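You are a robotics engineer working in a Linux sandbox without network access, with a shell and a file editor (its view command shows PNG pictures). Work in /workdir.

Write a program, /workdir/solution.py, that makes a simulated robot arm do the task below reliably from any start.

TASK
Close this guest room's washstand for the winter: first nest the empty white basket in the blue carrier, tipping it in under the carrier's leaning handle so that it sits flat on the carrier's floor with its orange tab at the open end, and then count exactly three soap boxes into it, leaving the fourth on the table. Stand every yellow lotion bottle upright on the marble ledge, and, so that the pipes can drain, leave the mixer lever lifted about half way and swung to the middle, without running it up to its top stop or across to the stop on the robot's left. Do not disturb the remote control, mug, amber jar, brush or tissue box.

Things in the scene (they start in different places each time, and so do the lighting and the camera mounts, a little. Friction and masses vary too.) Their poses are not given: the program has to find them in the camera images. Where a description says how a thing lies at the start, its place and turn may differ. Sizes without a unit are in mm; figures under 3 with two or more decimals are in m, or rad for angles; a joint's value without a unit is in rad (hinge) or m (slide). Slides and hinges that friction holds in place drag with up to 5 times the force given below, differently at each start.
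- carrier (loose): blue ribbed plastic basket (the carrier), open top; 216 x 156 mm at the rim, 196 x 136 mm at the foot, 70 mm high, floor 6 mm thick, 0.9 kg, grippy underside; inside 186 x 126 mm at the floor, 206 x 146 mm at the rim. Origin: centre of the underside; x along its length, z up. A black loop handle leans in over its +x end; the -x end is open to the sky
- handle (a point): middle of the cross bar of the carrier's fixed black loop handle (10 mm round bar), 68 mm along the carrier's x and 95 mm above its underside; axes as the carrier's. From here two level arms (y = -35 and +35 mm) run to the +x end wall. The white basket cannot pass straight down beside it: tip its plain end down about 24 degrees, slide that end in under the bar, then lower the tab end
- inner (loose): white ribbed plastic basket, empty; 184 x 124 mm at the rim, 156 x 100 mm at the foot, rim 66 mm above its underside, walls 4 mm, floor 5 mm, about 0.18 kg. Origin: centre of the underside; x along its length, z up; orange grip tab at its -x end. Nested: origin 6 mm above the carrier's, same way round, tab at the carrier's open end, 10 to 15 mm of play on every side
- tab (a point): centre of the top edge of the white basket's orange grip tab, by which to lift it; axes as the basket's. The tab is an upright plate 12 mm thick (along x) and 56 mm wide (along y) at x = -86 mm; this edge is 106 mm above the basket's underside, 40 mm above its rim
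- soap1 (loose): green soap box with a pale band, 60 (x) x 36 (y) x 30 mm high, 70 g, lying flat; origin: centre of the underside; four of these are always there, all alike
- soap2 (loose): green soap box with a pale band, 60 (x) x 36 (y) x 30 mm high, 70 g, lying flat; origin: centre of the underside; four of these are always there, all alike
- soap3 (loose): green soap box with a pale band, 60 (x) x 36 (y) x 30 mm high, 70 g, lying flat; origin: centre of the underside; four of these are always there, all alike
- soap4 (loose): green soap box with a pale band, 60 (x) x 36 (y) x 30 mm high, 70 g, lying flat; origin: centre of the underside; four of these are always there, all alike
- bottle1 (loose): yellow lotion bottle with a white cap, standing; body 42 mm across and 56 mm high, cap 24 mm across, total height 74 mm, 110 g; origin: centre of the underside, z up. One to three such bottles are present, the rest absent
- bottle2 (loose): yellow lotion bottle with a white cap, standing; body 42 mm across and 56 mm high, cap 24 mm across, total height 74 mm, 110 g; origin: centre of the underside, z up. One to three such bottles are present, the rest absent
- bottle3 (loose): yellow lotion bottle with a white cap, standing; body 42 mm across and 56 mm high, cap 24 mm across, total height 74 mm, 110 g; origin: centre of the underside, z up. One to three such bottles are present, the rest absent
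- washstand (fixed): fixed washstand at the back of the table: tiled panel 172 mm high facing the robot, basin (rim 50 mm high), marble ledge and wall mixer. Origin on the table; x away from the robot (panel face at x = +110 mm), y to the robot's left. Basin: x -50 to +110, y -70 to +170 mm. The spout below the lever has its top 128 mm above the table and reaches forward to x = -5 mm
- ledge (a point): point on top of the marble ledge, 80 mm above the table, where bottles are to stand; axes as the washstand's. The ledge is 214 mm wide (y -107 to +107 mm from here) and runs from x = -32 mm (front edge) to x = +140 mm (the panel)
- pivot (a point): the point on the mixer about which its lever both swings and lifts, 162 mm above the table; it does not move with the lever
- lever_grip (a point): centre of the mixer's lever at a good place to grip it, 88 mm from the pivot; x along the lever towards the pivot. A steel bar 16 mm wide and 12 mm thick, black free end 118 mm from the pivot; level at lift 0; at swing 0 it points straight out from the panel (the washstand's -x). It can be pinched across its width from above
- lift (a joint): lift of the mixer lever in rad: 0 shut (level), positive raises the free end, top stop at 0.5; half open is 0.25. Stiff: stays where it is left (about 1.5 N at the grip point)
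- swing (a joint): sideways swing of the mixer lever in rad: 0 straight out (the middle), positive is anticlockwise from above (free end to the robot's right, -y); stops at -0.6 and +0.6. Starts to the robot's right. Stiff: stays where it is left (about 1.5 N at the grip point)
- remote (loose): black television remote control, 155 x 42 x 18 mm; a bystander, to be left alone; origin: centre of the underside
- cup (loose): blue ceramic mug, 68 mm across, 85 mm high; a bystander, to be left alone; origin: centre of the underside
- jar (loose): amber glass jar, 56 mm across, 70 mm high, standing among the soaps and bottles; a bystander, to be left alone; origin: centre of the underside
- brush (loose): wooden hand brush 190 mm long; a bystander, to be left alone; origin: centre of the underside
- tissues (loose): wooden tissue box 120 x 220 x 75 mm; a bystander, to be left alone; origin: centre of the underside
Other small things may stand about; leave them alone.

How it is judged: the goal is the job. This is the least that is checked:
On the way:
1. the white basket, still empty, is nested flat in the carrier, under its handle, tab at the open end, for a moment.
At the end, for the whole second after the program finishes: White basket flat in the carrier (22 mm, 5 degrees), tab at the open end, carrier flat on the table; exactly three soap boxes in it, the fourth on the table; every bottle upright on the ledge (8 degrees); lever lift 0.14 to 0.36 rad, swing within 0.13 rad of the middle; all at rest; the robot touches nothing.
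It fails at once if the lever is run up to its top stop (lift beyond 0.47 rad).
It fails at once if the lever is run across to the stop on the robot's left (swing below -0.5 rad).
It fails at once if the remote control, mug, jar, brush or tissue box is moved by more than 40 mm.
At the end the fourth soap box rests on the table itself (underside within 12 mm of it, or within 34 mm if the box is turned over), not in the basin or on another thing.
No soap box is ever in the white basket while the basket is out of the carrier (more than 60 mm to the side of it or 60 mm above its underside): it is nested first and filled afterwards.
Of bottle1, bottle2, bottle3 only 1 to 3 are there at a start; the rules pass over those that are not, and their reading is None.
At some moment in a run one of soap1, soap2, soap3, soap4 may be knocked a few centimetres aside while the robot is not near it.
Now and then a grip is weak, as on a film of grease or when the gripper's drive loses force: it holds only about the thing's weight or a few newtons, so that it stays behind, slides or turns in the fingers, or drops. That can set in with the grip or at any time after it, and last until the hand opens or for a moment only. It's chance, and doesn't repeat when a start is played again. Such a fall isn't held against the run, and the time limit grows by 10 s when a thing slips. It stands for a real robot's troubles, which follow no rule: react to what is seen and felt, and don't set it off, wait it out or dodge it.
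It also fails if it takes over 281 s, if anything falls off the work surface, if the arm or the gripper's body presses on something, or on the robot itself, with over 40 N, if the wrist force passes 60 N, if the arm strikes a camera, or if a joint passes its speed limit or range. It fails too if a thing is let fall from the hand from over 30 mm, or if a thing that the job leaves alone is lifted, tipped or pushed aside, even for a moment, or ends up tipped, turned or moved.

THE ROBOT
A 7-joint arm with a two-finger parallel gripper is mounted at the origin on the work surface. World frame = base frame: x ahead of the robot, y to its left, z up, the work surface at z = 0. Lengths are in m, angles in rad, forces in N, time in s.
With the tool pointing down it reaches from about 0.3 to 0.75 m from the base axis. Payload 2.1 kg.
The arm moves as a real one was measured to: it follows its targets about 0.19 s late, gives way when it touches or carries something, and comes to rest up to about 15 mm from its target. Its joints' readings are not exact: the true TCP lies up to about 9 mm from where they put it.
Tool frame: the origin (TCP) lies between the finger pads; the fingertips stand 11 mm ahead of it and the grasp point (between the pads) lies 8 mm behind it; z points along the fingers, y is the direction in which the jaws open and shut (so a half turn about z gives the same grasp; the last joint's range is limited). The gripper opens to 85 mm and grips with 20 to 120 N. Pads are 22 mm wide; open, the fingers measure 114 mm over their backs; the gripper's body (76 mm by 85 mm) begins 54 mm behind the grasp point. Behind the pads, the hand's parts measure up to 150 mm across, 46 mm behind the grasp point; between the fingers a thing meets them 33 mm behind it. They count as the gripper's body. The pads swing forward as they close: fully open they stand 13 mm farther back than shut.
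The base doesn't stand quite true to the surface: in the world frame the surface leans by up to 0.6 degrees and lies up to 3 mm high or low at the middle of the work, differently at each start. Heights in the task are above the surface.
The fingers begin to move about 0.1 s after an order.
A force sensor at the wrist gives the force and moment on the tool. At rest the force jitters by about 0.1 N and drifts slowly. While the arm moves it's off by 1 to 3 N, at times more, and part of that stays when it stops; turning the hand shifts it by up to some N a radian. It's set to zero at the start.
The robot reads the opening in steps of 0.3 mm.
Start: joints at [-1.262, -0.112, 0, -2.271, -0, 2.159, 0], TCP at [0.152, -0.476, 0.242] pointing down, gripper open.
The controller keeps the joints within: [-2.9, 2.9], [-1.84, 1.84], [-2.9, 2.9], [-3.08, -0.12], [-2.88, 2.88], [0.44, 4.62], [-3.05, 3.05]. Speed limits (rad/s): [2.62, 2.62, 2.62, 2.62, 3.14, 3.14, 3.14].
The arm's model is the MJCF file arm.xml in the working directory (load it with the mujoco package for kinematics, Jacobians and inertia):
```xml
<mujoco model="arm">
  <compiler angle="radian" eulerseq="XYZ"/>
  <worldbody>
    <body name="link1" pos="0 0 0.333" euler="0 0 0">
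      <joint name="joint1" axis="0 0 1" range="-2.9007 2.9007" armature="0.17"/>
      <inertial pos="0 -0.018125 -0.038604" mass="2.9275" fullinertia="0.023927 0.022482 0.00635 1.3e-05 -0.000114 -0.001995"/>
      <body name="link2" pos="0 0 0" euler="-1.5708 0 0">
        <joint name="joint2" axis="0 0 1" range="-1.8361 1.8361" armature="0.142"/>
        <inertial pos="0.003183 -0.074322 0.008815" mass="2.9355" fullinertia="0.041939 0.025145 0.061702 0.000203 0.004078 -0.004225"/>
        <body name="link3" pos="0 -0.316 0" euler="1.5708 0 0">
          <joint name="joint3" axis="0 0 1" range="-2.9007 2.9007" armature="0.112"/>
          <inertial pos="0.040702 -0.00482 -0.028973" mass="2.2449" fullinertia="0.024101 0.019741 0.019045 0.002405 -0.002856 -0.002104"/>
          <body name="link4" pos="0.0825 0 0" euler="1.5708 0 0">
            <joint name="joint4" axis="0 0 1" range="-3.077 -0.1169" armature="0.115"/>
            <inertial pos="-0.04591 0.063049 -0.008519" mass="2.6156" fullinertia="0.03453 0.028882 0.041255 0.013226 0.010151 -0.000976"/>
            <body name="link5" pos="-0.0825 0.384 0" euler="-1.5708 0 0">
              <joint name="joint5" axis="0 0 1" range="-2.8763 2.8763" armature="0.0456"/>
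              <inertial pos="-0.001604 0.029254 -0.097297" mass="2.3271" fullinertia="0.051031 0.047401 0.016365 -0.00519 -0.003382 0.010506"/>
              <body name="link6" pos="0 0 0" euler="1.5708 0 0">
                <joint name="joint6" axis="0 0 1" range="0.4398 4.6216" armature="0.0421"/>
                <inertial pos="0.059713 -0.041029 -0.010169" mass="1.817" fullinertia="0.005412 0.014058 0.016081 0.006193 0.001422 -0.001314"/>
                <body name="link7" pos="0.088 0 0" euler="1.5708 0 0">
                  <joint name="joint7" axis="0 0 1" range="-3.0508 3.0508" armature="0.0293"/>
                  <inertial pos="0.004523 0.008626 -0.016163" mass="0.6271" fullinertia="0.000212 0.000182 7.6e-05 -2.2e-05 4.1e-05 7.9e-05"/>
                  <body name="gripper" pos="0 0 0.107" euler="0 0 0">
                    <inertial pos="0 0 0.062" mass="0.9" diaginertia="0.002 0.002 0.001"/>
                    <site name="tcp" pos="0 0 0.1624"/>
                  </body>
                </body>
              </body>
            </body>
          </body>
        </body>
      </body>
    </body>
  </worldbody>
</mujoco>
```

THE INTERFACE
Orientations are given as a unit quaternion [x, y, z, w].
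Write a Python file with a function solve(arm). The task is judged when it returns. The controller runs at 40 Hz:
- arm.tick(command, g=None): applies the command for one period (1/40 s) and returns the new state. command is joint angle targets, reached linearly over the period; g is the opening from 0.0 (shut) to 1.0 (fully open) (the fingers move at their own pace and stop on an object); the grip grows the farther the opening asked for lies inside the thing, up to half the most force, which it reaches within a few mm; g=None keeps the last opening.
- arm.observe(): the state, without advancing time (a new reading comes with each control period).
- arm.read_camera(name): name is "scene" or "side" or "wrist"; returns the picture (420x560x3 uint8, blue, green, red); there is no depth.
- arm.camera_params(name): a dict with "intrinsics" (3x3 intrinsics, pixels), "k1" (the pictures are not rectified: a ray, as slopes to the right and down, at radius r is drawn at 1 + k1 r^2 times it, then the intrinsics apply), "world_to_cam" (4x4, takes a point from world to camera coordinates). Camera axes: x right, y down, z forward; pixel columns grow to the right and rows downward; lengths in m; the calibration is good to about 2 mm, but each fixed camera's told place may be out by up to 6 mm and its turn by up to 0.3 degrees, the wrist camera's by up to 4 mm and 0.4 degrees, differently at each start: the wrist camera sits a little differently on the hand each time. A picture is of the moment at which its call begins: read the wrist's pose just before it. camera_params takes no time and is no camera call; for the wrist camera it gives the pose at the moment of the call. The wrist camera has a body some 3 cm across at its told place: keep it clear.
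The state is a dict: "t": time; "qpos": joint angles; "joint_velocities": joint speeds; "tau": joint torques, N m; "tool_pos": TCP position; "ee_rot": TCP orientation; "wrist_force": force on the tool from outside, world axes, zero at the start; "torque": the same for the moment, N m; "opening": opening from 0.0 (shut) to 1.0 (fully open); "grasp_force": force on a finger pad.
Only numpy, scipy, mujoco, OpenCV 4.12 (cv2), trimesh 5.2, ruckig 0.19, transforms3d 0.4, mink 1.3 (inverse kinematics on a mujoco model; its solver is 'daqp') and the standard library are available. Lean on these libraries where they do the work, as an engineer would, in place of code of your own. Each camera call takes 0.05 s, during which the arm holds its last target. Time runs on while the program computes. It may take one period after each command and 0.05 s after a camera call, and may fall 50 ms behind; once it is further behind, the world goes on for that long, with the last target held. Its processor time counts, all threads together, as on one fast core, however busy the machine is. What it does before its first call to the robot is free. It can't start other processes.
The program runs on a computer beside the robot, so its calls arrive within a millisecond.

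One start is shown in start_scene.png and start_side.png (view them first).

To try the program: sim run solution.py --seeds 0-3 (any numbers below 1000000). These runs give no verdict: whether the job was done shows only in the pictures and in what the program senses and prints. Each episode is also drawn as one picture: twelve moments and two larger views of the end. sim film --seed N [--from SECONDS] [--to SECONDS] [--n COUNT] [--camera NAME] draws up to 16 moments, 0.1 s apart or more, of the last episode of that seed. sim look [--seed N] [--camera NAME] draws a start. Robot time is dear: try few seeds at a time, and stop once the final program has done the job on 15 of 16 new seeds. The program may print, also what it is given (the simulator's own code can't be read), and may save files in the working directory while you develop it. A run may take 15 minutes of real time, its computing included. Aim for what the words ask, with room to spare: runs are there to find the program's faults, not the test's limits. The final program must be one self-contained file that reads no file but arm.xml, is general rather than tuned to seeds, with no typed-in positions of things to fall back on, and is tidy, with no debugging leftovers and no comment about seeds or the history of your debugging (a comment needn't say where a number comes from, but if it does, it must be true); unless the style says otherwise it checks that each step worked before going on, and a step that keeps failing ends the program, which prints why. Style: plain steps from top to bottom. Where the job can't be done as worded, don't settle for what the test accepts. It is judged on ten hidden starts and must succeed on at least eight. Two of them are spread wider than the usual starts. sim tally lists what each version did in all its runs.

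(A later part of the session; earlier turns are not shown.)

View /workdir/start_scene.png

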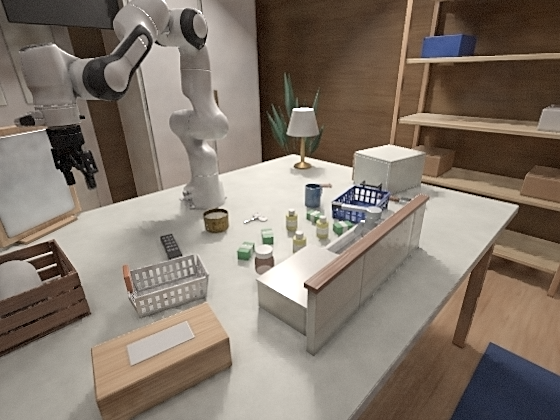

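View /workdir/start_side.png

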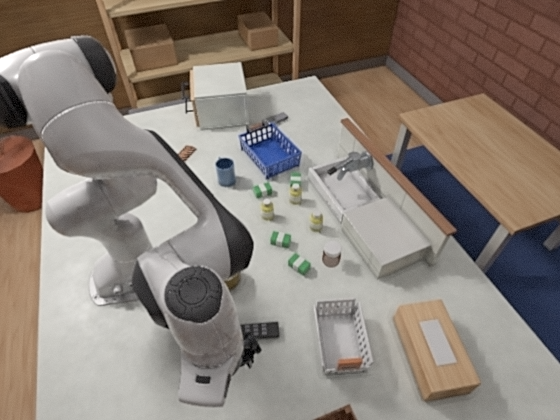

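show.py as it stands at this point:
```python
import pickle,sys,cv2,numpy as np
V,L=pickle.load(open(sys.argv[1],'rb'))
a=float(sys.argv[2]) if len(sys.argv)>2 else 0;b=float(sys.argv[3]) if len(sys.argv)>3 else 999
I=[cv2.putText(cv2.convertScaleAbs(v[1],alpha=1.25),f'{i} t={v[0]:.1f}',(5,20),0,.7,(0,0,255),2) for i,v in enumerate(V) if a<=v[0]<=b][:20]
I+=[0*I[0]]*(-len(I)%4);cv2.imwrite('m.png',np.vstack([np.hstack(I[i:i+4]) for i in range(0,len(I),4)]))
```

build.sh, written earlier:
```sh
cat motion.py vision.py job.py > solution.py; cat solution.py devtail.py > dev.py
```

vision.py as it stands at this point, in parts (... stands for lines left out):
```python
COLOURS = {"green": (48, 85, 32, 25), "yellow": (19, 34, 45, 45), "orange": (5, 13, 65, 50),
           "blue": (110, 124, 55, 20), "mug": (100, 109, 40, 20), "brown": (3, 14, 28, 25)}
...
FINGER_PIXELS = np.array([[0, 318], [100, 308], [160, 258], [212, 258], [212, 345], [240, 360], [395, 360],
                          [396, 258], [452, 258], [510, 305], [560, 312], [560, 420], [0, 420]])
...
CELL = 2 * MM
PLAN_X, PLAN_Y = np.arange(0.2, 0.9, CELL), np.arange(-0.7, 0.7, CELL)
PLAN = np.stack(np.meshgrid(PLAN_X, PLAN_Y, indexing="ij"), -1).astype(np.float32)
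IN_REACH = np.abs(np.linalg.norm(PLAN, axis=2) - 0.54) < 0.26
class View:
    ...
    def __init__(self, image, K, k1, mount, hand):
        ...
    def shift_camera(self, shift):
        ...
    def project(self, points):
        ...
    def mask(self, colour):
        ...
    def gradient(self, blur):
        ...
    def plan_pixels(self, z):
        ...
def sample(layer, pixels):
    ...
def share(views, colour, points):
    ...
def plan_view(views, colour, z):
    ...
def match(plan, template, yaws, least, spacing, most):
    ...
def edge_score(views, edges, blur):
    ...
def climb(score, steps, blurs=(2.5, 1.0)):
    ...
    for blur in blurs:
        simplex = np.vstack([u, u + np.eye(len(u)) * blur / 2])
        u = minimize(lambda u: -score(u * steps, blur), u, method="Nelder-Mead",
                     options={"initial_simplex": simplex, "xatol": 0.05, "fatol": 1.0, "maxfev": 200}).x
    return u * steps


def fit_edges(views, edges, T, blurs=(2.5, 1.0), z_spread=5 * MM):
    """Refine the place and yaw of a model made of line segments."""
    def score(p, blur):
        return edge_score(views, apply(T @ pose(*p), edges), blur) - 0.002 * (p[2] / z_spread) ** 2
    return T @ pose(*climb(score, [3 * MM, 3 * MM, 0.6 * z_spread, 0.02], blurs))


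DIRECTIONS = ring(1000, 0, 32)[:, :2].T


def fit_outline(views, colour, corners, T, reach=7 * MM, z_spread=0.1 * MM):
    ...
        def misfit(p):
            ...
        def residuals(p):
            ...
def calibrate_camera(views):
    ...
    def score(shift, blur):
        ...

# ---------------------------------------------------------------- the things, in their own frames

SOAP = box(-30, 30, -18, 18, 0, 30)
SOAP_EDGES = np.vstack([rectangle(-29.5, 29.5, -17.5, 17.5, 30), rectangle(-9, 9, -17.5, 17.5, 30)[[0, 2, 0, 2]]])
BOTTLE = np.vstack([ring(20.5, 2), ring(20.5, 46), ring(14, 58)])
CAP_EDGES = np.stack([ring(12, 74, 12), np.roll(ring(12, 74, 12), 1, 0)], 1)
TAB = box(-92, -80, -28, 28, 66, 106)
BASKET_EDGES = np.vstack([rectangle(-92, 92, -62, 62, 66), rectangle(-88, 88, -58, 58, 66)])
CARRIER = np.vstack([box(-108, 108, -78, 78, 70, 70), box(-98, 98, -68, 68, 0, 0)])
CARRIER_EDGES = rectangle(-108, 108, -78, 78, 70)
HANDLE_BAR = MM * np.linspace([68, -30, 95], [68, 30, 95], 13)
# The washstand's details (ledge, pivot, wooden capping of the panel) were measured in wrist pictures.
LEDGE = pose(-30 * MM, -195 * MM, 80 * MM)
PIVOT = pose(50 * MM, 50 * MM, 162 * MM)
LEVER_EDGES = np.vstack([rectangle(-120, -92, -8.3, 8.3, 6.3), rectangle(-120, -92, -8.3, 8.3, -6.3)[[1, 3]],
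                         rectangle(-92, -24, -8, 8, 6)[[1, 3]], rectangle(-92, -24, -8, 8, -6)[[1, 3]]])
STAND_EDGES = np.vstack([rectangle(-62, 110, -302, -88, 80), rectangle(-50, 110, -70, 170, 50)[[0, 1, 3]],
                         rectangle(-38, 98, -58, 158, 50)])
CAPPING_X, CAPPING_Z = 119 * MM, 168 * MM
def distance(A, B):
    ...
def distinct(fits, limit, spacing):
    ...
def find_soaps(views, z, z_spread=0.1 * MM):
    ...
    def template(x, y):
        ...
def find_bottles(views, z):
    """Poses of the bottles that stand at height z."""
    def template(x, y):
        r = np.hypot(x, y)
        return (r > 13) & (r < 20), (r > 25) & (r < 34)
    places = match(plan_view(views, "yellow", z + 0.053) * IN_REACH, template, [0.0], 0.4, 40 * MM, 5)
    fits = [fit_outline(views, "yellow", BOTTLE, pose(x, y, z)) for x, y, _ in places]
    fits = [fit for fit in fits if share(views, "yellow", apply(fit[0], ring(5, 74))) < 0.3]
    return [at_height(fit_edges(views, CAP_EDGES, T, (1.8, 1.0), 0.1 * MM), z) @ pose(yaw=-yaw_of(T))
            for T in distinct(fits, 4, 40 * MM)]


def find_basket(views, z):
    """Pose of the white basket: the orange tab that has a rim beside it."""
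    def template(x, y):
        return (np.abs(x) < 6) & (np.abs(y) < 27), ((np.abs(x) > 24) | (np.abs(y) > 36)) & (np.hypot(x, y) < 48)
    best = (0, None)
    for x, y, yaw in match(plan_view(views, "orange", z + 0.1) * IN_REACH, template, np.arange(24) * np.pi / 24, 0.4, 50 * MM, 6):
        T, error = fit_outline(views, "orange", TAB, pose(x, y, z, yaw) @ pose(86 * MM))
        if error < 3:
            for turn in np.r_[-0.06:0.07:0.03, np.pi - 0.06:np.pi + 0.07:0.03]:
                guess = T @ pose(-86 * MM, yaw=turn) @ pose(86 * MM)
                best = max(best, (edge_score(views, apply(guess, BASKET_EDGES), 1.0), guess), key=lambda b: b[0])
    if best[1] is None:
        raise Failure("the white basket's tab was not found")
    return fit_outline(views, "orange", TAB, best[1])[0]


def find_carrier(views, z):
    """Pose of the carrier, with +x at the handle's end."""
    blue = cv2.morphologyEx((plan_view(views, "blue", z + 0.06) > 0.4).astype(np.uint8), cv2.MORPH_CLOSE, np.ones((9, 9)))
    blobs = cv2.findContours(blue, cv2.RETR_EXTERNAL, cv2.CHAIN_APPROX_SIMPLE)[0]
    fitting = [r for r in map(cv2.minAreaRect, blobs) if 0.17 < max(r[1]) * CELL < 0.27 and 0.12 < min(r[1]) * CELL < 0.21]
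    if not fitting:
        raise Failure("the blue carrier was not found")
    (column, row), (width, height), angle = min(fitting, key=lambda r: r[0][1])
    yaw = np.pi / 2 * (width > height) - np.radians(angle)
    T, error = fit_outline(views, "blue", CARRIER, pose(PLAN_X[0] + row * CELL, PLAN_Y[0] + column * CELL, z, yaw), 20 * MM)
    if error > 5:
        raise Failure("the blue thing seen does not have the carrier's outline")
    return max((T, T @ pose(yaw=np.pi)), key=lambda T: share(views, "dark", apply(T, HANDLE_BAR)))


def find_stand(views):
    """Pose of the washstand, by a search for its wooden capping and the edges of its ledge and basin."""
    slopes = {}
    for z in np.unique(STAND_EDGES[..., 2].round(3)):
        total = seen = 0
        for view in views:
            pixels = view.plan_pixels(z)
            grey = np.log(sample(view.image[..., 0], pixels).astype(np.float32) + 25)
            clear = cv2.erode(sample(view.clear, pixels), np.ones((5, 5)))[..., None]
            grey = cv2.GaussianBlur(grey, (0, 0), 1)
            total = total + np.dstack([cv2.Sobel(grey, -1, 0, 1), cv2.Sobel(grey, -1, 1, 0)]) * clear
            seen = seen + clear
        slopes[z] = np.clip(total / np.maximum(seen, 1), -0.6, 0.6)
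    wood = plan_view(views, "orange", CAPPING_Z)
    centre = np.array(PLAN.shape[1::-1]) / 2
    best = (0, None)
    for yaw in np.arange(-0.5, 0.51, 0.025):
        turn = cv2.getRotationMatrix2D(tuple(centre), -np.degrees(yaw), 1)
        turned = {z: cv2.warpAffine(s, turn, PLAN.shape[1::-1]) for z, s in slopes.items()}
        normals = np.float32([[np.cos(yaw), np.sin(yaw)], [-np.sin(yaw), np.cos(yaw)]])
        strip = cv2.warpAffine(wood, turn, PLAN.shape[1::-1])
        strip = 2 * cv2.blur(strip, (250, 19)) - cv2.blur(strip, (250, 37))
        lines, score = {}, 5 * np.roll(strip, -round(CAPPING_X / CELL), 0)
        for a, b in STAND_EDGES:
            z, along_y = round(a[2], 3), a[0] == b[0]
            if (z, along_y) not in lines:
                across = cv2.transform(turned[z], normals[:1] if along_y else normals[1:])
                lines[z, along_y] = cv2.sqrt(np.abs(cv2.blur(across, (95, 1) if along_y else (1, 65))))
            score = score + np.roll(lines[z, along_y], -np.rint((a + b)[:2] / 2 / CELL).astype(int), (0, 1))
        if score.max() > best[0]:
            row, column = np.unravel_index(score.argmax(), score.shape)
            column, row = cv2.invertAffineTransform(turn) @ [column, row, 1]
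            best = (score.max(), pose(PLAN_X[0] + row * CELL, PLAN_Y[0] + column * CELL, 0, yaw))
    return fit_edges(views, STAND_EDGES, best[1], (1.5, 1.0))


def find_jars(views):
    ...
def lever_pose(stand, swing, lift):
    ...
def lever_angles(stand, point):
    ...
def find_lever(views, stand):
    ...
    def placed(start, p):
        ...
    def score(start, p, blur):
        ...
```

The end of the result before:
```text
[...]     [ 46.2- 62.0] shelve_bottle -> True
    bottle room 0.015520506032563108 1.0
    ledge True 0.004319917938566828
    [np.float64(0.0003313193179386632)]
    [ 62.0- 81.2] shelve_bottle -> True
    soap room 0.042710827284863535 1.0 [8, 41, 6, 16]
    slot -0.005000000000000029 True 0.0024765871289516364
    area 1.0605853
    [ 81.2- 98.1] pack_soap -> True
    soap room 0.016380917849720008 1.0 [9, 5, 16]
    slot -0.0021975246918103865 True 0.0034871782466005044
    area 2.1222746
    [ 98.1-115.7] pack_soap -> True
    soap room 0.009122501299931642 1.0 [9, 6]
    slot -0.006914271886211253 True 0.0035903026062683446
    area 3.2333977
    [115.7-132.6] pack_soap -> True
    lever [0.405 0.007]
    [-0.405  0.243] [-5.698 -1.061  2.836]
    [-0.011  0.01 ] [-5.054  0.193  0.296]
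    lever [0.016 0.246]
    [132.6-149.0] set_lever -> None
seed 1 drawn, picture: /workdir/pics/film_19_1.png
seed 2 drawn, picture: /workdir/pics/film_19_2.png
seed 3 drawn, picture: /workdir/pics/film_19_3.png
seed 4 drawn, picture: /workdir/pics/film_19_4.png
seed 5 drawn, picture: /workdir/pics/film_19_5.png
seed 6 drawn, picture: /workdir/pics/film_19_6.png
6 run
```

```bash
cd /workdir; cat > pl.py <<'E'
import sys,pickle,numpy as np,cv2
def plot(rows,t,W=660):
    H=170;im=np.full((H*len(rows),W,3),255,np.uint8)
    for i,r in enumerate(rows):
        lo=min(x.min() for x in r);hi=max(x.max() for x in r)+1e-9
        for s in np.arange(np.ceil(t[0]),t[-1]): x=int((s-t[0])/(t[-1]-t[0])*W);cv2.line(im,(x,i*H),(x,i*H+H),(230,230,230));cv2.putText(im,str(int(s)),(x,i*H+H-3),0,.35,(99,99,99))
        for x,c in zip(r,[(255,0,0),(0,0,255),(0,150,0),(0,0,0)]):
            cv2.polylines(im,[np.c_[(t-t[0])/(t[-1]-t[0])*W,i*H+H-5-(x-lo)/(hi-lo)*(H-10)].astype(np.int32)],False,c)
        cv2.putText(im,f'{lo:.1f} {hi:.1f}',(5,i*H+15),0,.5,(0,0,0))
    return im
O=[]
for a in sys.argv[1:]:
    f,t0,t1=a.split(':');L=pickle.load(open(f'data/r{f}.pk','rb'))[1];L=L[(L[:,0]>float(t0))&(L[:,0]<float(t1))]
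    O.append(plot([[L[:,3]*1e3],list((L[:,4:7]-L[0,4:7]).T),[L[:,10]*85],[L[:,11]]],L[:,0]))
O+=[0*O[0]]*(-len(O)%3);cv2.imwrite('m2.png',np.vstack([np.hstack(O[i:i+3]) for i in range(0,len(O),3)]))
E
python pl.py 13189:39:44.5 13189:111:115.5 13189:144:149 13192:91:96 13190:92:97 17906:93:98; python show.py data/r13189.pk 28 151
```

View /workdir/m2.png

View /workdir/m.png

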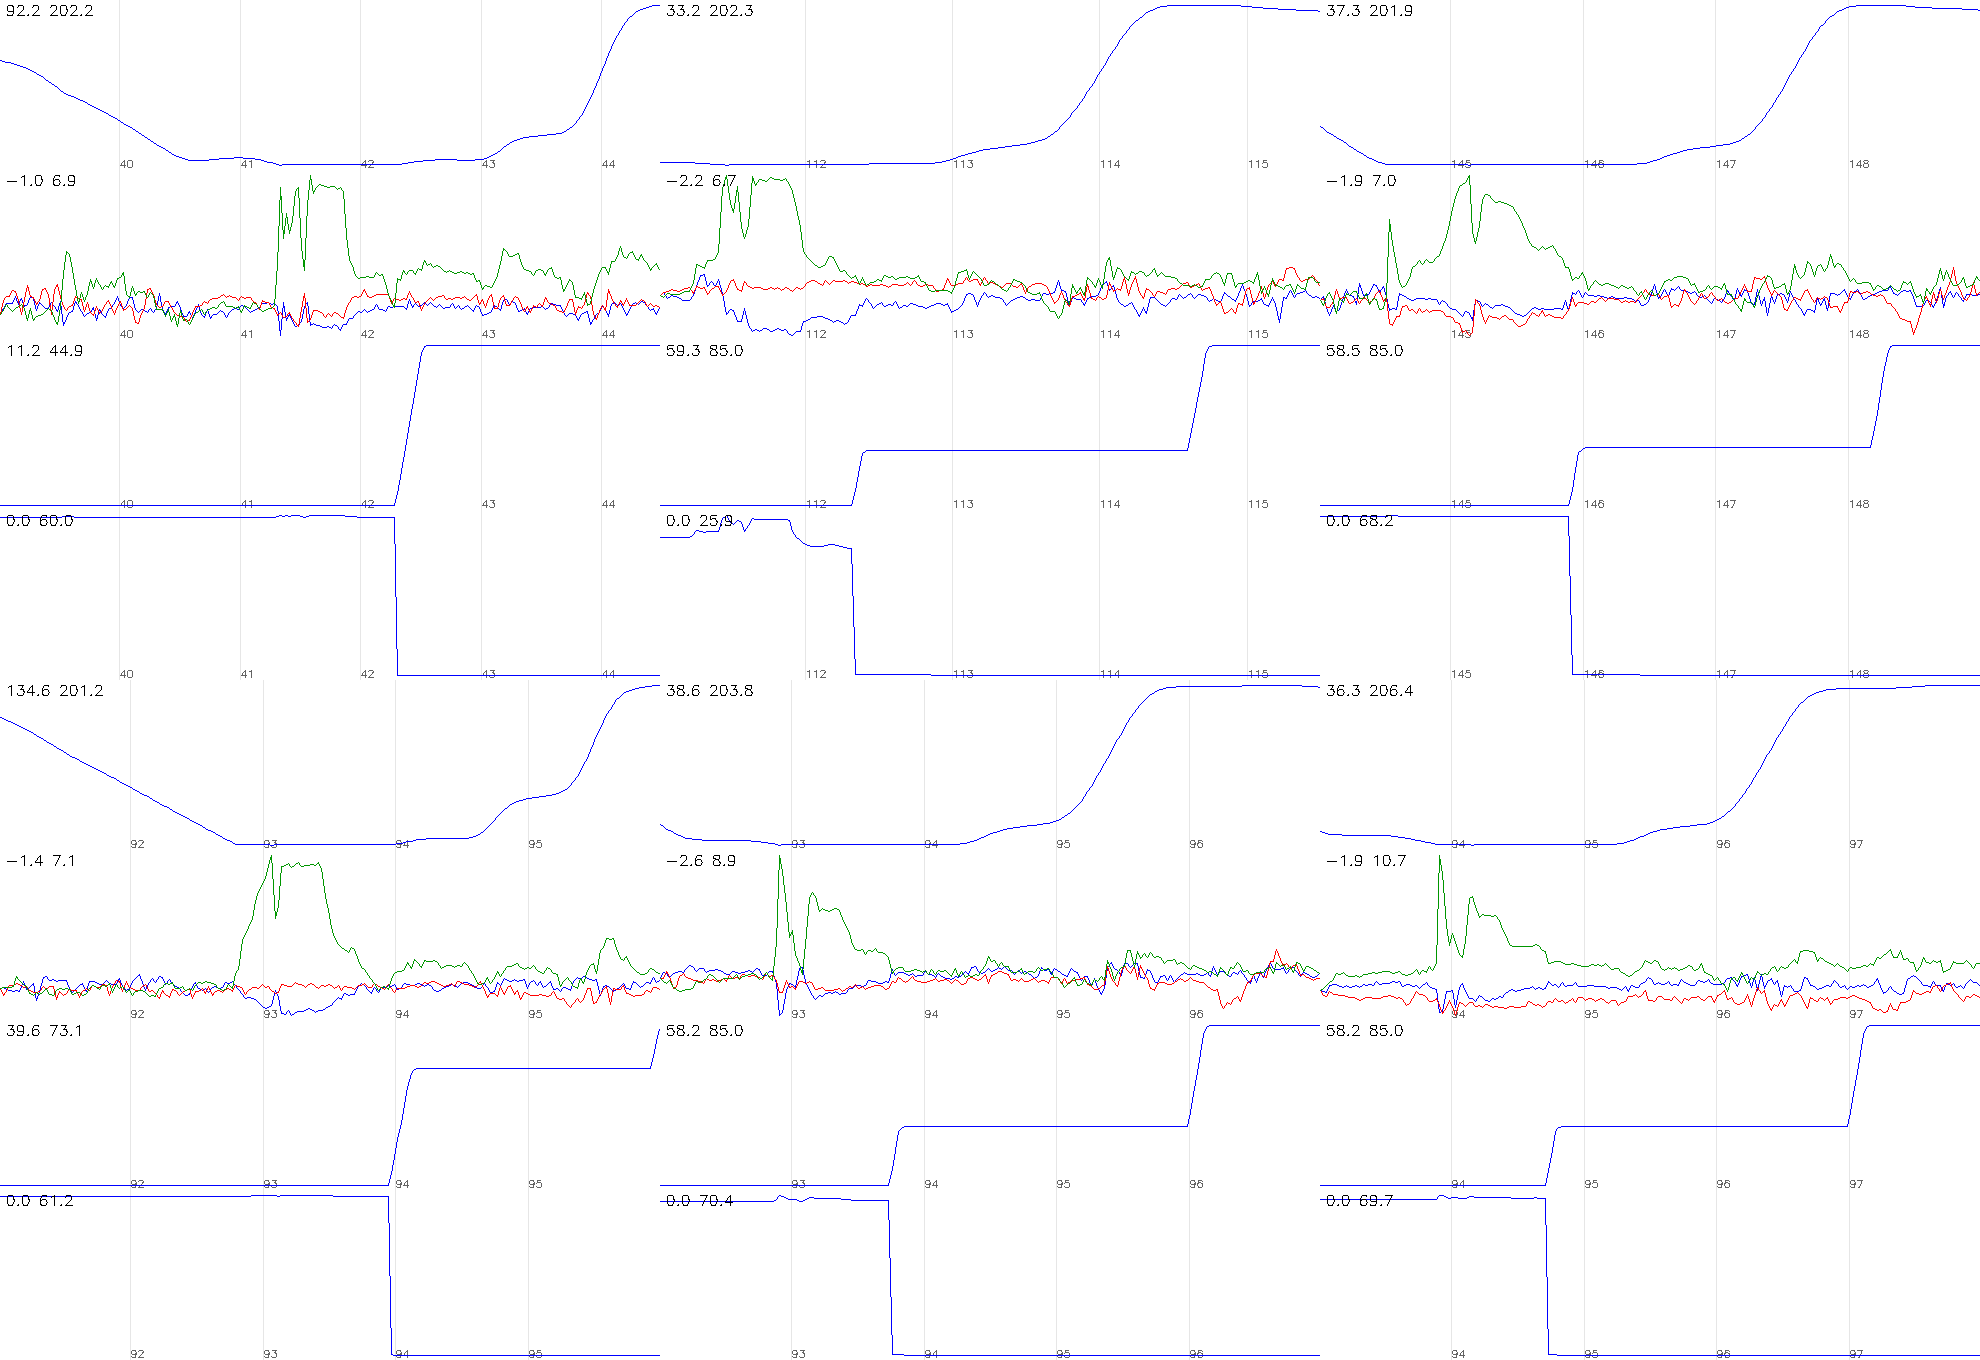

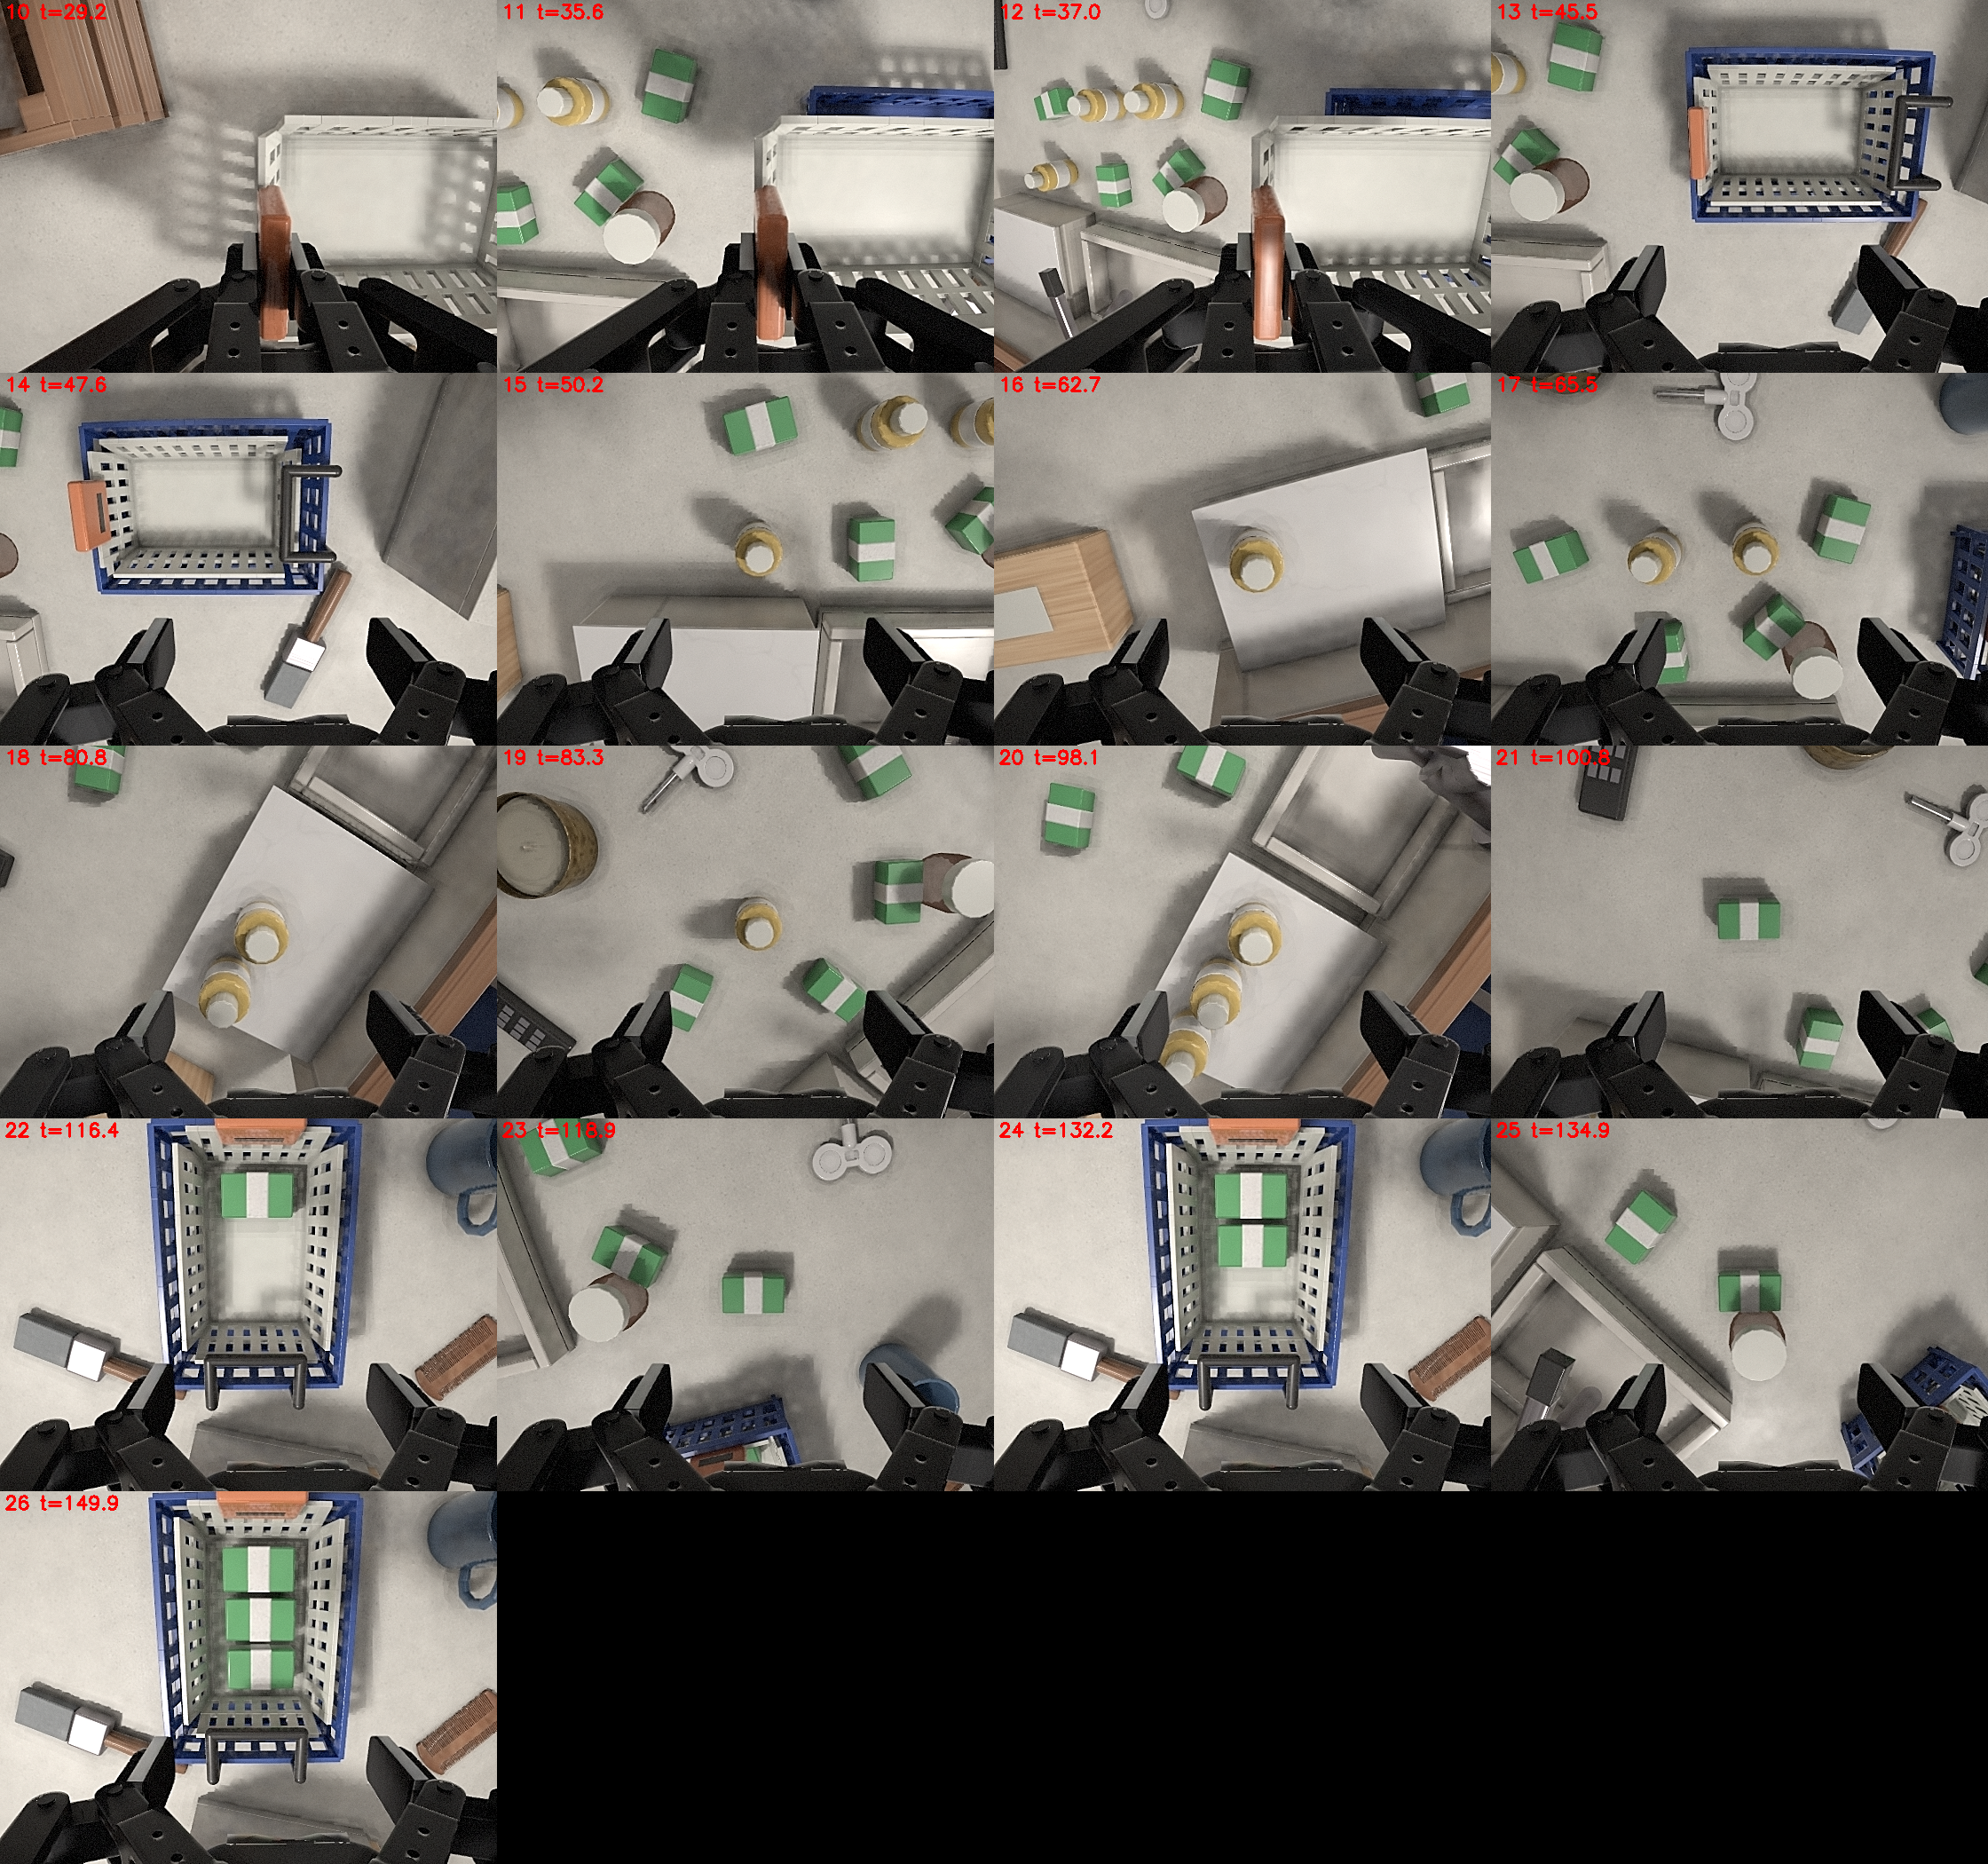

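```bash
cd /workdir; cat > off.py <<'E'
import pickle,sys,time
exec(open('solution.py').read())
np.set_printoptions(precision=1,suppress=True,linewidth=200)
def load(n):
    V,L=pickle.load(open(f'data/r{n}.pk','rb'));sh=V[-1][6]
    return [View(*v[1:6]).shift_camera(sh) for v in V],L,[v[0] for v in V]
def f(T): return np.r_[T[:3,3]*1e3,np.degrees(yaw_of(T))]
def dr(im,v,P,c,hull=False,s=1):
    u=(v.project(P)+.5)*s-.5
    if hull: cv2.polylines(im,[cv2.convexHull((u*16).astype(np.int32))],True,c,1,cv2.LINE_AA,4)
    else: cv2.polylines(im,list((u*16).astype(np.int32)),False,c,1,cv2.LINE_AA,4)
class A:
    def observe(s): return dict(qpos=np.zeros(7))
RR=Robot(A())
E
cat > o1.py <<'E'
from off import *
ims=[]
for n in [11405,13188,13190,13189,13192,17906,17995]:
    W,L,t=load(n);S=find_soaps(W[:6],0,4*MM);z=np.median([T[2,3] for T in S])
    g=L[:,11]>8;rel=np.nonzero(g[:-1]&~g[1:])[0];gr=np.nonzero(~g[:-1]&g[1:])[0]
    Z=lambda i:RR.forward(L[i,12:19]+JOINT_OFFSETS)[2,3]*1e3
    C0=find_carrier(W[6:8],z);C=fit_edges(W[6:8],CARRIER_EDGES,C0);B=measure_basket(W[8:10],z);C2=fit_edges(W[13:15],CARRIER_EDGES,find_carrier(W[13:15],z));B2=measure_basket(W[13:15],C2[2,3]+.006)
    def par(V,E,T):
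        # height from parallax alone: rectangle size left free
        def sc(p,b): return edge_score(V,apply(T@pose(*p[:4]),E*[1+p[4],1+p[5],1]),b)
        p=climb(sc,[.002,.002,.003,.01,.01,.01],(2,1,.8));return np.r_[T[2,3]*1e3+p[2]*1e3,p[4:]*100]
    print(n,'table %.1f'%(z*1e3),'basket %.1f carrier %.1f, %.1f nested %.1f'%(B[2,3]*1e3,C[2,3]*1e3,C2[2,3]*1e3,B2[2,3]*1e3),'rel-grip',np.array([Z(b)-Z(a+3) for a,b in zip(gr,rel)]),par(W[6:8],CARRIER_EDGES,C0),par(W[8:10],BASKET_EDGES,B))
    if n in (13189,13190):
      for w in W[6:8]:
        im=cv2.resize(w.image,None,fx=2,fy=2,interpolation=cv2.INTER_CUBIC);dr(im,w,apply(C,CARRIER_EDGES),(0,255,255),s=2);ims.append(im[:600])
cv2.imwrite('m.png',np.vstack([np.hstack(ims[:2]),np.hstack(ims[2:])]))
E
python o1.py
```

View /workdir/m.png

```text
11405 table 1.6 basket -1.5 carrier 4.0, 4.0 nested 9.8 rel-grip [ 9.9 79.  16.7 16.1 16.4 17.7] [3.4 0.1 0.3] [-2.2  0.2  0.4]
13188 table -0.1 basket -2.4 carrier -1.7, -1.5 nested 2.4 rel-grip [   5.    79.7   79.7   12.6  114.1 -113.1   12.8   18.1] [-1.8  0.   0. ] [-1.5 -0.4 -0.2]
13190 table -2.5 basket -6.3 carrier 0.6, -5.3 nested 2.5 rel-grip [11.  80.3 78.4 19.4 19.8 21.3 18.9] [-0.5  0.4  0.2] [-4.9 -0.6 -0.5]
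13189 table -3.5 basket -4.2 carrier -9.4, -9.3 nested -4.4 rel-grip [ 8.2 81.2 85.7 82.8 15.4 16.4 19.8 18.5] [-4.6  0.5 -1.8] [-6.2 -0.5  0.4]
13192 table 1.9 basket 1.6 carrier 0.7, 0.9 nested 6.5 rel-grip [ 4.8 80.2 79.7 -0.7 78.4 12.9 13.4 12.9 17.8] [ 0.9  0.  -0.1] [-0.4 -1.8  0.4]
17906 table -2.3 basket -5.2 carrier 0.3, 0.6 nested 5.7 rel-grip [12.1 77.8 79.5 16.6 16.  17.  17. ] [-0.8  0.4  0.4] [-3.7 -0.2  2.4]
17995 table 1.5 basket 0.2 carrier 1.0, 0.4 nested 5.5 rel-grip [ 7.1 79.2 -1.  77.4 13.7 13.6 14.2 18.6] [ 0.6  0.1 -0. ] [-0.3 -0.2  0.5]
```

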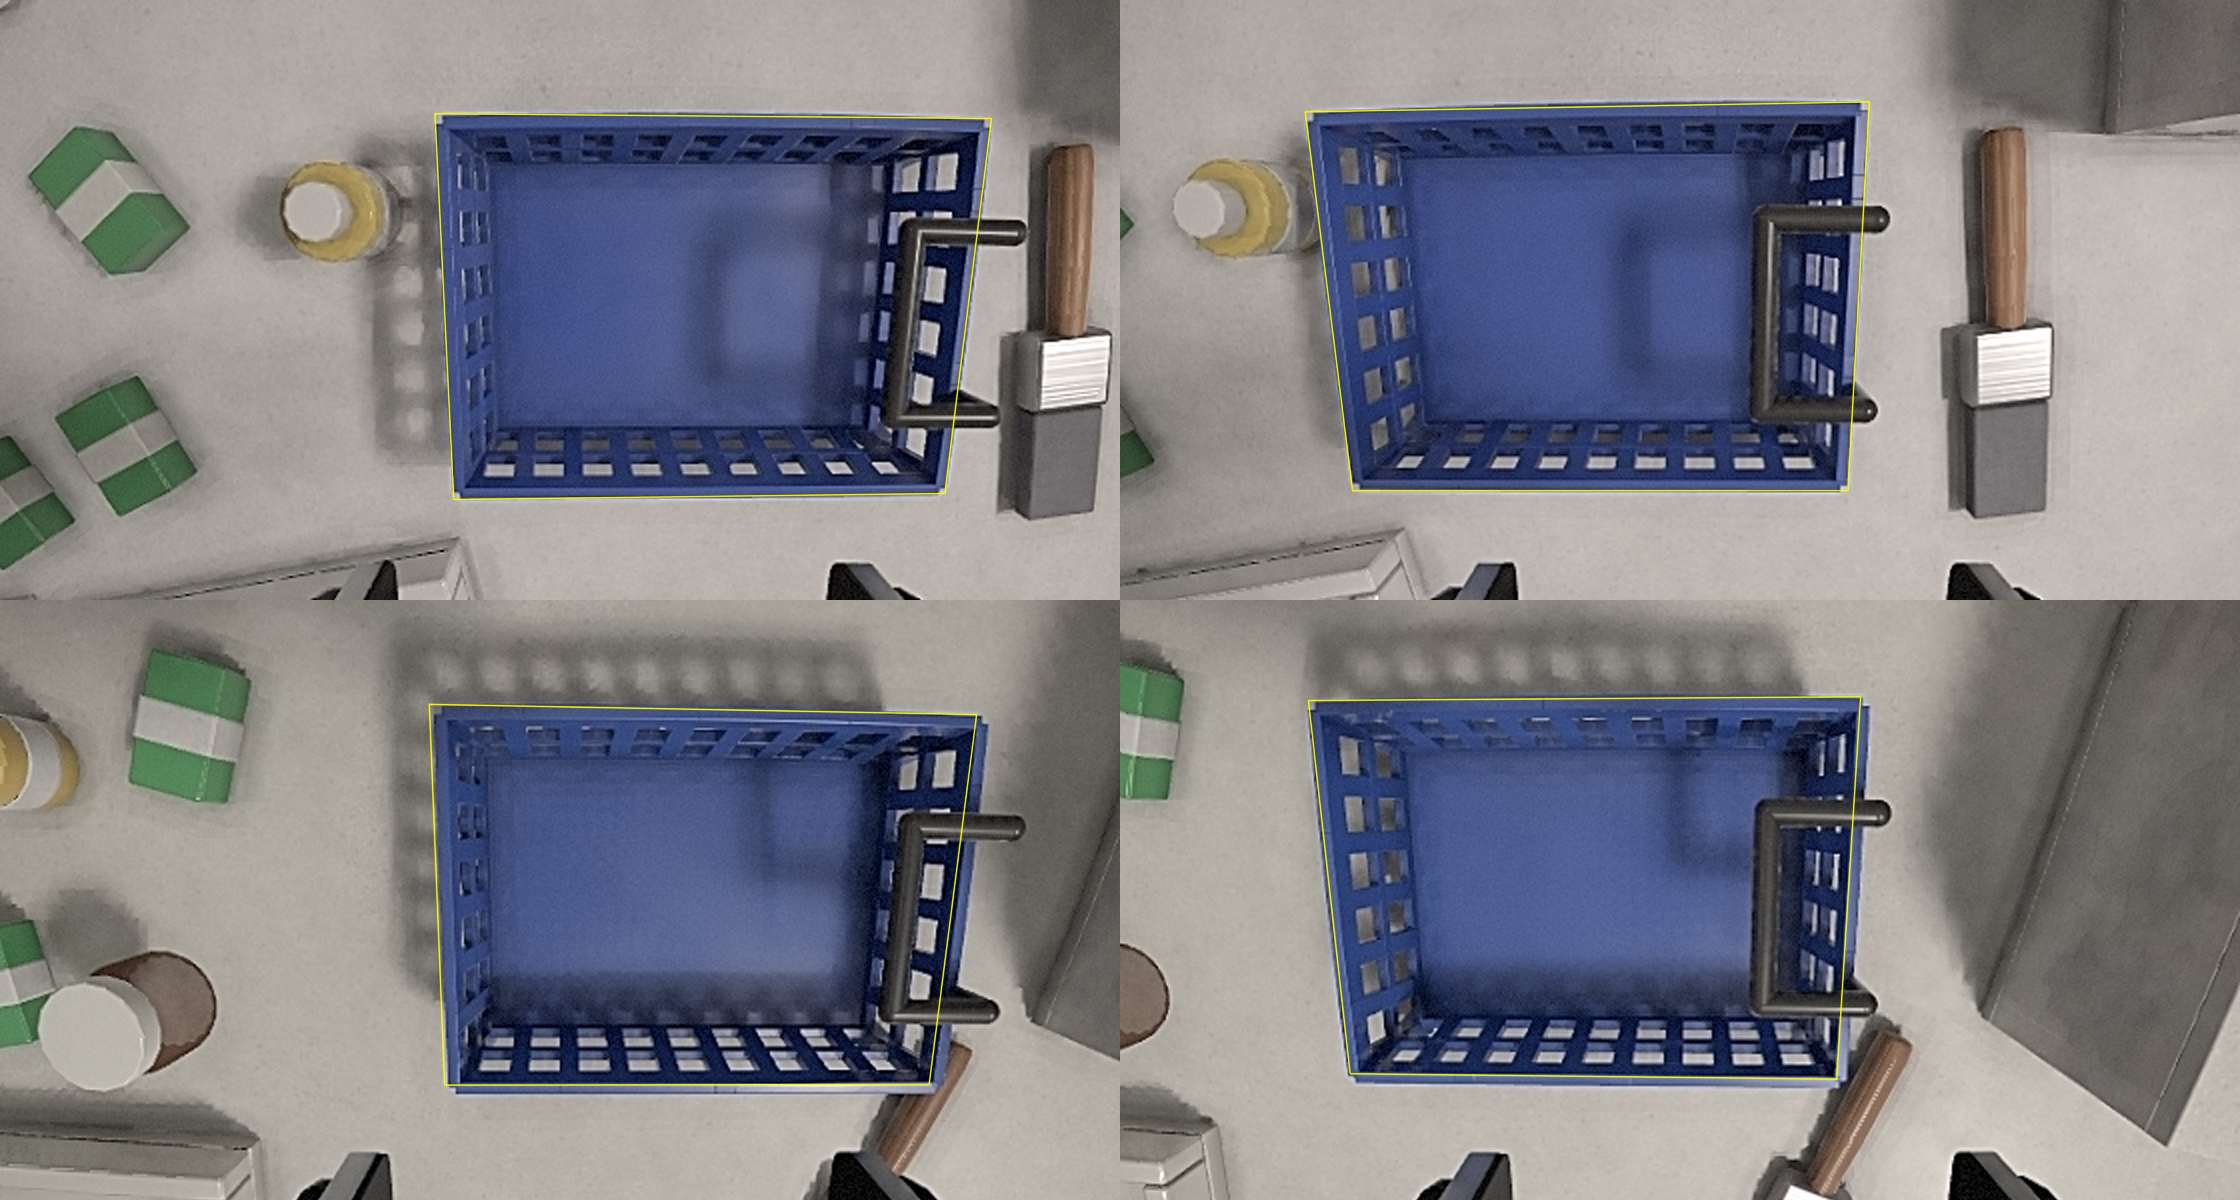

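```bash
cd /workdir; python - <<'E'
s=open('vision.py').read()

s=s.replace('''def fit_edges(views, edges, T, blurs=(2.5, 1.0), z_spread=5 * MM):
    """Refine the place and yaw of a model made of line segments."""
    def score(p, blur):
        return edge_score(views, apply(T @ pose(*p), edges), blur) - 0.002 * (p[2] / z_spread) ** 2
''','''def fit_edges(views, edges, T, blurs=(1.5, 0.8), z_spread=5 * MM, search=0.0):
    """Refine the place and yaw of a model made of line segments, first trying level shifts up to `search`."""
    def score(p, blur):
        return edge_score(views, apply(T @ pose(*p), edges), blur) - 0.002 * (p[2] / z_spread) ** 2
    shifts = np.arange(-search, search + 1e-6, 1.5 * MM)
    T = T @ pose(*max(((x, y, 0) for x in shifts for y in shifts), key=lambda p: score(p, blurs[0])))
''')
s=s.replace("CARRIER_EDGES = rectangle(-108, 108, -78, 78, 70)","CARRIER_EDGES = np.vstack([rectangle(-108, 108, -78, 78, 70)] * 2 + [rectangle(-103, 103, -73, 73, 70)])")
s=s.replace("TAB = box(","""# A fallen bottle's frame is level, on the surface under its middle, with x towards the cap.
FALLEN = pose(-30 * MM, 0, 21 * MM, pitch=np.pi / 2)
FALLEN_CAP = rectangle(29, 44, -12, 12, 23)[1:]
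TAB_MIDDLE = pose(-86 * MM, 0, 89 * MM)
TAB = box(""")
s=s.replace('''    fits = [fit for fit in fits if share(views, "yellow", apply(fit[0], ring(5, 74))) < 0.3]
''','''    fits = [(T, error) for T, error in fits if share(views, "yellow", apply(T, ring(5, 74))) < 0.3
            and share(views, "yellow", apply(T, ring(17, 53))) > 0.55]
''')
a=s.index("def find_basket");b=s.index("def find_carrier")
s=s[:a]+'''def find_fallen_bottles(views, z, standing):
    """Level frames of the bottles that lie on their sides at height z."""
    def template(x, y):
        return (np.abs(np.abs(x) - 22) < 6) & (np.abs(y) < 15), (np.abs(x) < 30) & (np.abs(np.abs(y) - 32) < 5)
    fits = []
    for x, y, yaw in match(plan_view(views, "yellow", z + 0.033) * IN_REACH, template, np.arange(18) * np.pi / 18,
                           0.45, 40 * MM, 4):
        if all(distance(pose(x, y), T) > 36 * MM for T in standing):
            both = [fit_outline(views, "yellow", apply(FALLEN, BOTTLE), pose(x, y, z, yaw + turn)) for turn in (0, np.pi)]
            fits.append(max(both, key=lambda fit: edge_score(views, apply(fit[0], FALLEN_CAP), 1.5) - 0.1 * fit[1]))
    return distinct(fits, 3.0, 40 * MM)


def find_basket(views, z, askew=False):
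    """Pose of the white basket: the orange tab that has a rim beside it.

    It is sought standing level at height z or, if `askew`, propped up on something."""
    def template(x, y):
        return (np.abs(x) < 6) & (np.abs(y) < 27), ((np.abs(x) > 24) | (np.abs(y) > 36)) & (np.hypot(x, y) < 48)

    def turned(T, *angles):
        return T @ TAB_MIDDLE @ pose(0, 0, 0, *angles) @ np.linalg.inv(TAB_MIDDLE)

    def score(T, blur=1.0):
        return edge_score(views, apply(T, BASKET_EDGES), blur)

    tilts = [(pitch, roll) for pitch in np.arange(-0.6, 0.61, 0.06) for roll in np.arange(-0.3, 0.31, 0.1)] if askew else [(0, 0)]
    yaws = (-0.06, -0.03, 0, 0.03, 0.06)
    z_spread = (20 if askew else 2) * MM
    tabs = []
    for rise in (0, 0.025, 0.05, 0.075) if askew else (0,):
        orange = plan_view(views, "orange", z + rise + 0.1) * IN_REACH
        tabs += [fit_outline(views, "orange", TAB, pose(x, y, z + rise, yaw) @ pose(86 * MM), z_spread=z_spread)
                 for x, y, yaw in match(orange, template, np.arange(24) * np.pi / 24, 0.4, 50 * MM, 6)]
    guesses = [turned(T, flip) for T in distinct(tabs, 3.0, 10 * MM)[:6] for flip in (0, np.pi)]
    if not guesses:
        raise Failure("the white basket's tab was not found")
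    if askew:
        guesses = sorted((turned(T, 0, *tilt) for T in guesses for tilt in tilts), key=lambda T: -score(T, 2.0))[:6]
        guesses = [fit_outline(views, "orange", TAB, T, z_spread=z_spread)[0] for T in guesses]
    start = max((turned(T, yaw) for T in guesses for yaw in yaws), key=score)

    def placed(p):
        return turned(start, *p[3:]) @ pose(*p[:3])

    spread = np.array([2 * MM, 2 * MM, 3 * MM, 0.04] + [0.1 if askew else 0.02] * 2)
    T = placed(climb(lambda p, blur: score(placed(p), blur) - 0.004 * np.sum((p / spread) ** 2), spread / 2, (1.5, 0.8)))
    return T, score(T)


'''+s[b:]
s=s.replace('''    return max((T, T @ pose(yaw=np.pi)), key=lambda T: share(views, "dark", apply(T, HANDLE_BAR)))''','''    T = fit_edges(views, CARRIER_EDGES, T, search=4.5 * MM)
    return max((T, T @ pose(yaw=np.pi)), key=lambda T: share(views, "dark", apply(T, HANDLE_BAR)))''')
s=s.replace("best[1], (1.5, 1.0))","best[1])")
open('vision.py','w').write(s)
E
sh build.sh; cat > o1.py <<'E'
from off import *
for n in [11405,13188,13190,13189,13192,17906,17995]:
    W,L,t=load(n);S=find_soaps(W[:6],0,4*MM);z=np.median([T[2,3] for T in S])
    C=find_carrier(W[6:8],z);C2=find_carrier(W[13:15],z)
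    g=lambda r:(np.r_[f(r[0]),np.degrees(np.arccos(r[0][2,2]))],round(float(r[1]),2))
    t0=time.process_time();a=find_basket(W[8:10],z,True);t1=time.process_time()
    print(n,'table %.1f'%(z*1e3),f(find_carrier(W[:6],z)),f(C),f(C2),[round(share(W[6:8],'dark',apply(T,HANDLE_BAR)),2) for T in (C,C@pose(yaw=np.pi))])
    print('   ',*g(find_basket(W[:6],z)),*g(find_basket(W[8:10],z)),*g(a),round(t1-t0,1),*g(find_basket(W[13:15],C2[2,3]+.006)))
    B=find_bottles(W[:6],z);print('   ',[(round(float(share(W[:6],'yellow',apply(T,ring(17,53)))),2),round(float(edge_score(W[:6],apply(T,CAP_EDGES),1.)),2)) for T in B],len(find_fallen_bottles(W[:6],z,B)))
E
python o1.py
```

```text
11405 table 1.6 [514.  385.6   2.2  73.8] [513.7 386.2   3.8  73.7] [513.6 386.2   3.9  73.7] [np.float32(0.88), np.float32(0.0)]
    [ 468.2 -284.2   -0.    98.2    0.5] 0.21 [ 468.9 -283.7   -1.8   98.1    0.6] 0.39 [ 468.9 -283.4   -1.8   98.2    1. ] 0.39 1.6 [509.8 380.8  10.9  73.6   1.3] 0.44
    [(0.8, 0.32)] 0
13188 table -0.1 [466.7 380.   -1.7 105.7] [467.  380.1  -1.6 105.6] [467.  380.3  -1.7 105.7] [np.float32(1.0), np.float32(0.04)]
    [ 371.4 -350.2   -0.9   87.2    0.2] 0.13 [ 371.5 -349.3   -2.5   87.1    0.4] 0.28 [ 364.7 -355.5  -11.5   85.7    7.7] 0.23 1.3 [468.9 373.9   2.4 105.8   0.5] 0.44
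    [(0.8, 0.27), (0.79, 0.22)] 0
13190 table -2.5 [538.9 332.7  -2.3  75.8] [538.7 333.7   0.1  75.9] [538.6 333.7   0.   75.9] [np.float32(0.9), np.float32(0.0)]
    [ 461.8 -410.7   -5.3   74.6    0.2] 0.15 [ 463.5 -410.1   -6.3   74.7    0.9] 0.36 [ 463.7 -409.7   -6.3   74.7    1.6] 0.36 1.2 [537.5 327.8   3.4  75.8   0.9] 0.45
    [(0.78, 0.25), (0.8, 0.17)] 0
13189 table -3.5 [467.7 386.   -3.   93. ] [467.8 386.1  -2.8  92.9] [467.8 386.   -2.8  92.8] [np.float32(0.56), np.float32(0.0)]
    [ 467.6 -436.    -4.5   78.2    0.1] 0.16 [ 468.5 -434.9   -6.8   78.4    0.9] 0.41 [ 469.  -434.6   -6.7   78.4    1.6] 0.41 0.7 [468.6 374.2  -1.7  91.9   0.9] 0.41
    [(0.82, 0.25), (0.8, 0.42), (0.79, 0.17)] 0
13192 table 1.9 [537.3 321.5   0.5  75.9] [537.6 321.4   0.7  75.8] [537.7 321.4   0.7  75.9] [np.float32(1.0), np.float32(0.0)]
    [ 491.9 -315.6    0.5   79.3    0.4] 0.18 [ 491.8 -315.8    1.1   79.1    0.2] 0.34 [ 492.2 -315.8    0.9   79.1    0.3] 0.34 0.8 [535.3 314.6   5.2  76.2   0.6] 0.45
    [(0.89, 0.2), (0.89, 0.17), (0.88, 0.18)] 0
17906 table -2.3 [520.5 293.2   0.1  82.7] [520.8 293.2  -0.   82.6] [520.6 293.3   0.1  82.6] [np.float32(0.98), np.float32(0.0)]
    [ 459.5 -431.    -4.3   74.4    0.5] 0.14 [ 461.  -429.6   -7.4   74.4    1.2] 0.33 [ 461.4 -429.1   -7.8   74.4    1.8] 0.33 1.2 [520.6 287.6   3.6  82.6   0.3] 0.46
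    [(0.78, 0.37), (0.77, 0.17)] 0
17995 table 1.5 [595.5 327.6  -0.6  85.7] [595.2 327.8   0.4  85.8] [595.1 327.8   0.5  85.8] [np.float32(0.99), np.float32(0.0)]
    [ 526.8 -269.6   -0.1   84.3    0.4] 0.2 [ 529.7 -269.4   -2.6   82.6    0.5] 0.29 [ 536.2 -270.7   -2.7   84.5    5.4] 0.29 0.7 [593.2 320.9   5.5  86.1   0.4] 0.45
    [(0.79, 0.29), (0.81, 0.17)] 0
```

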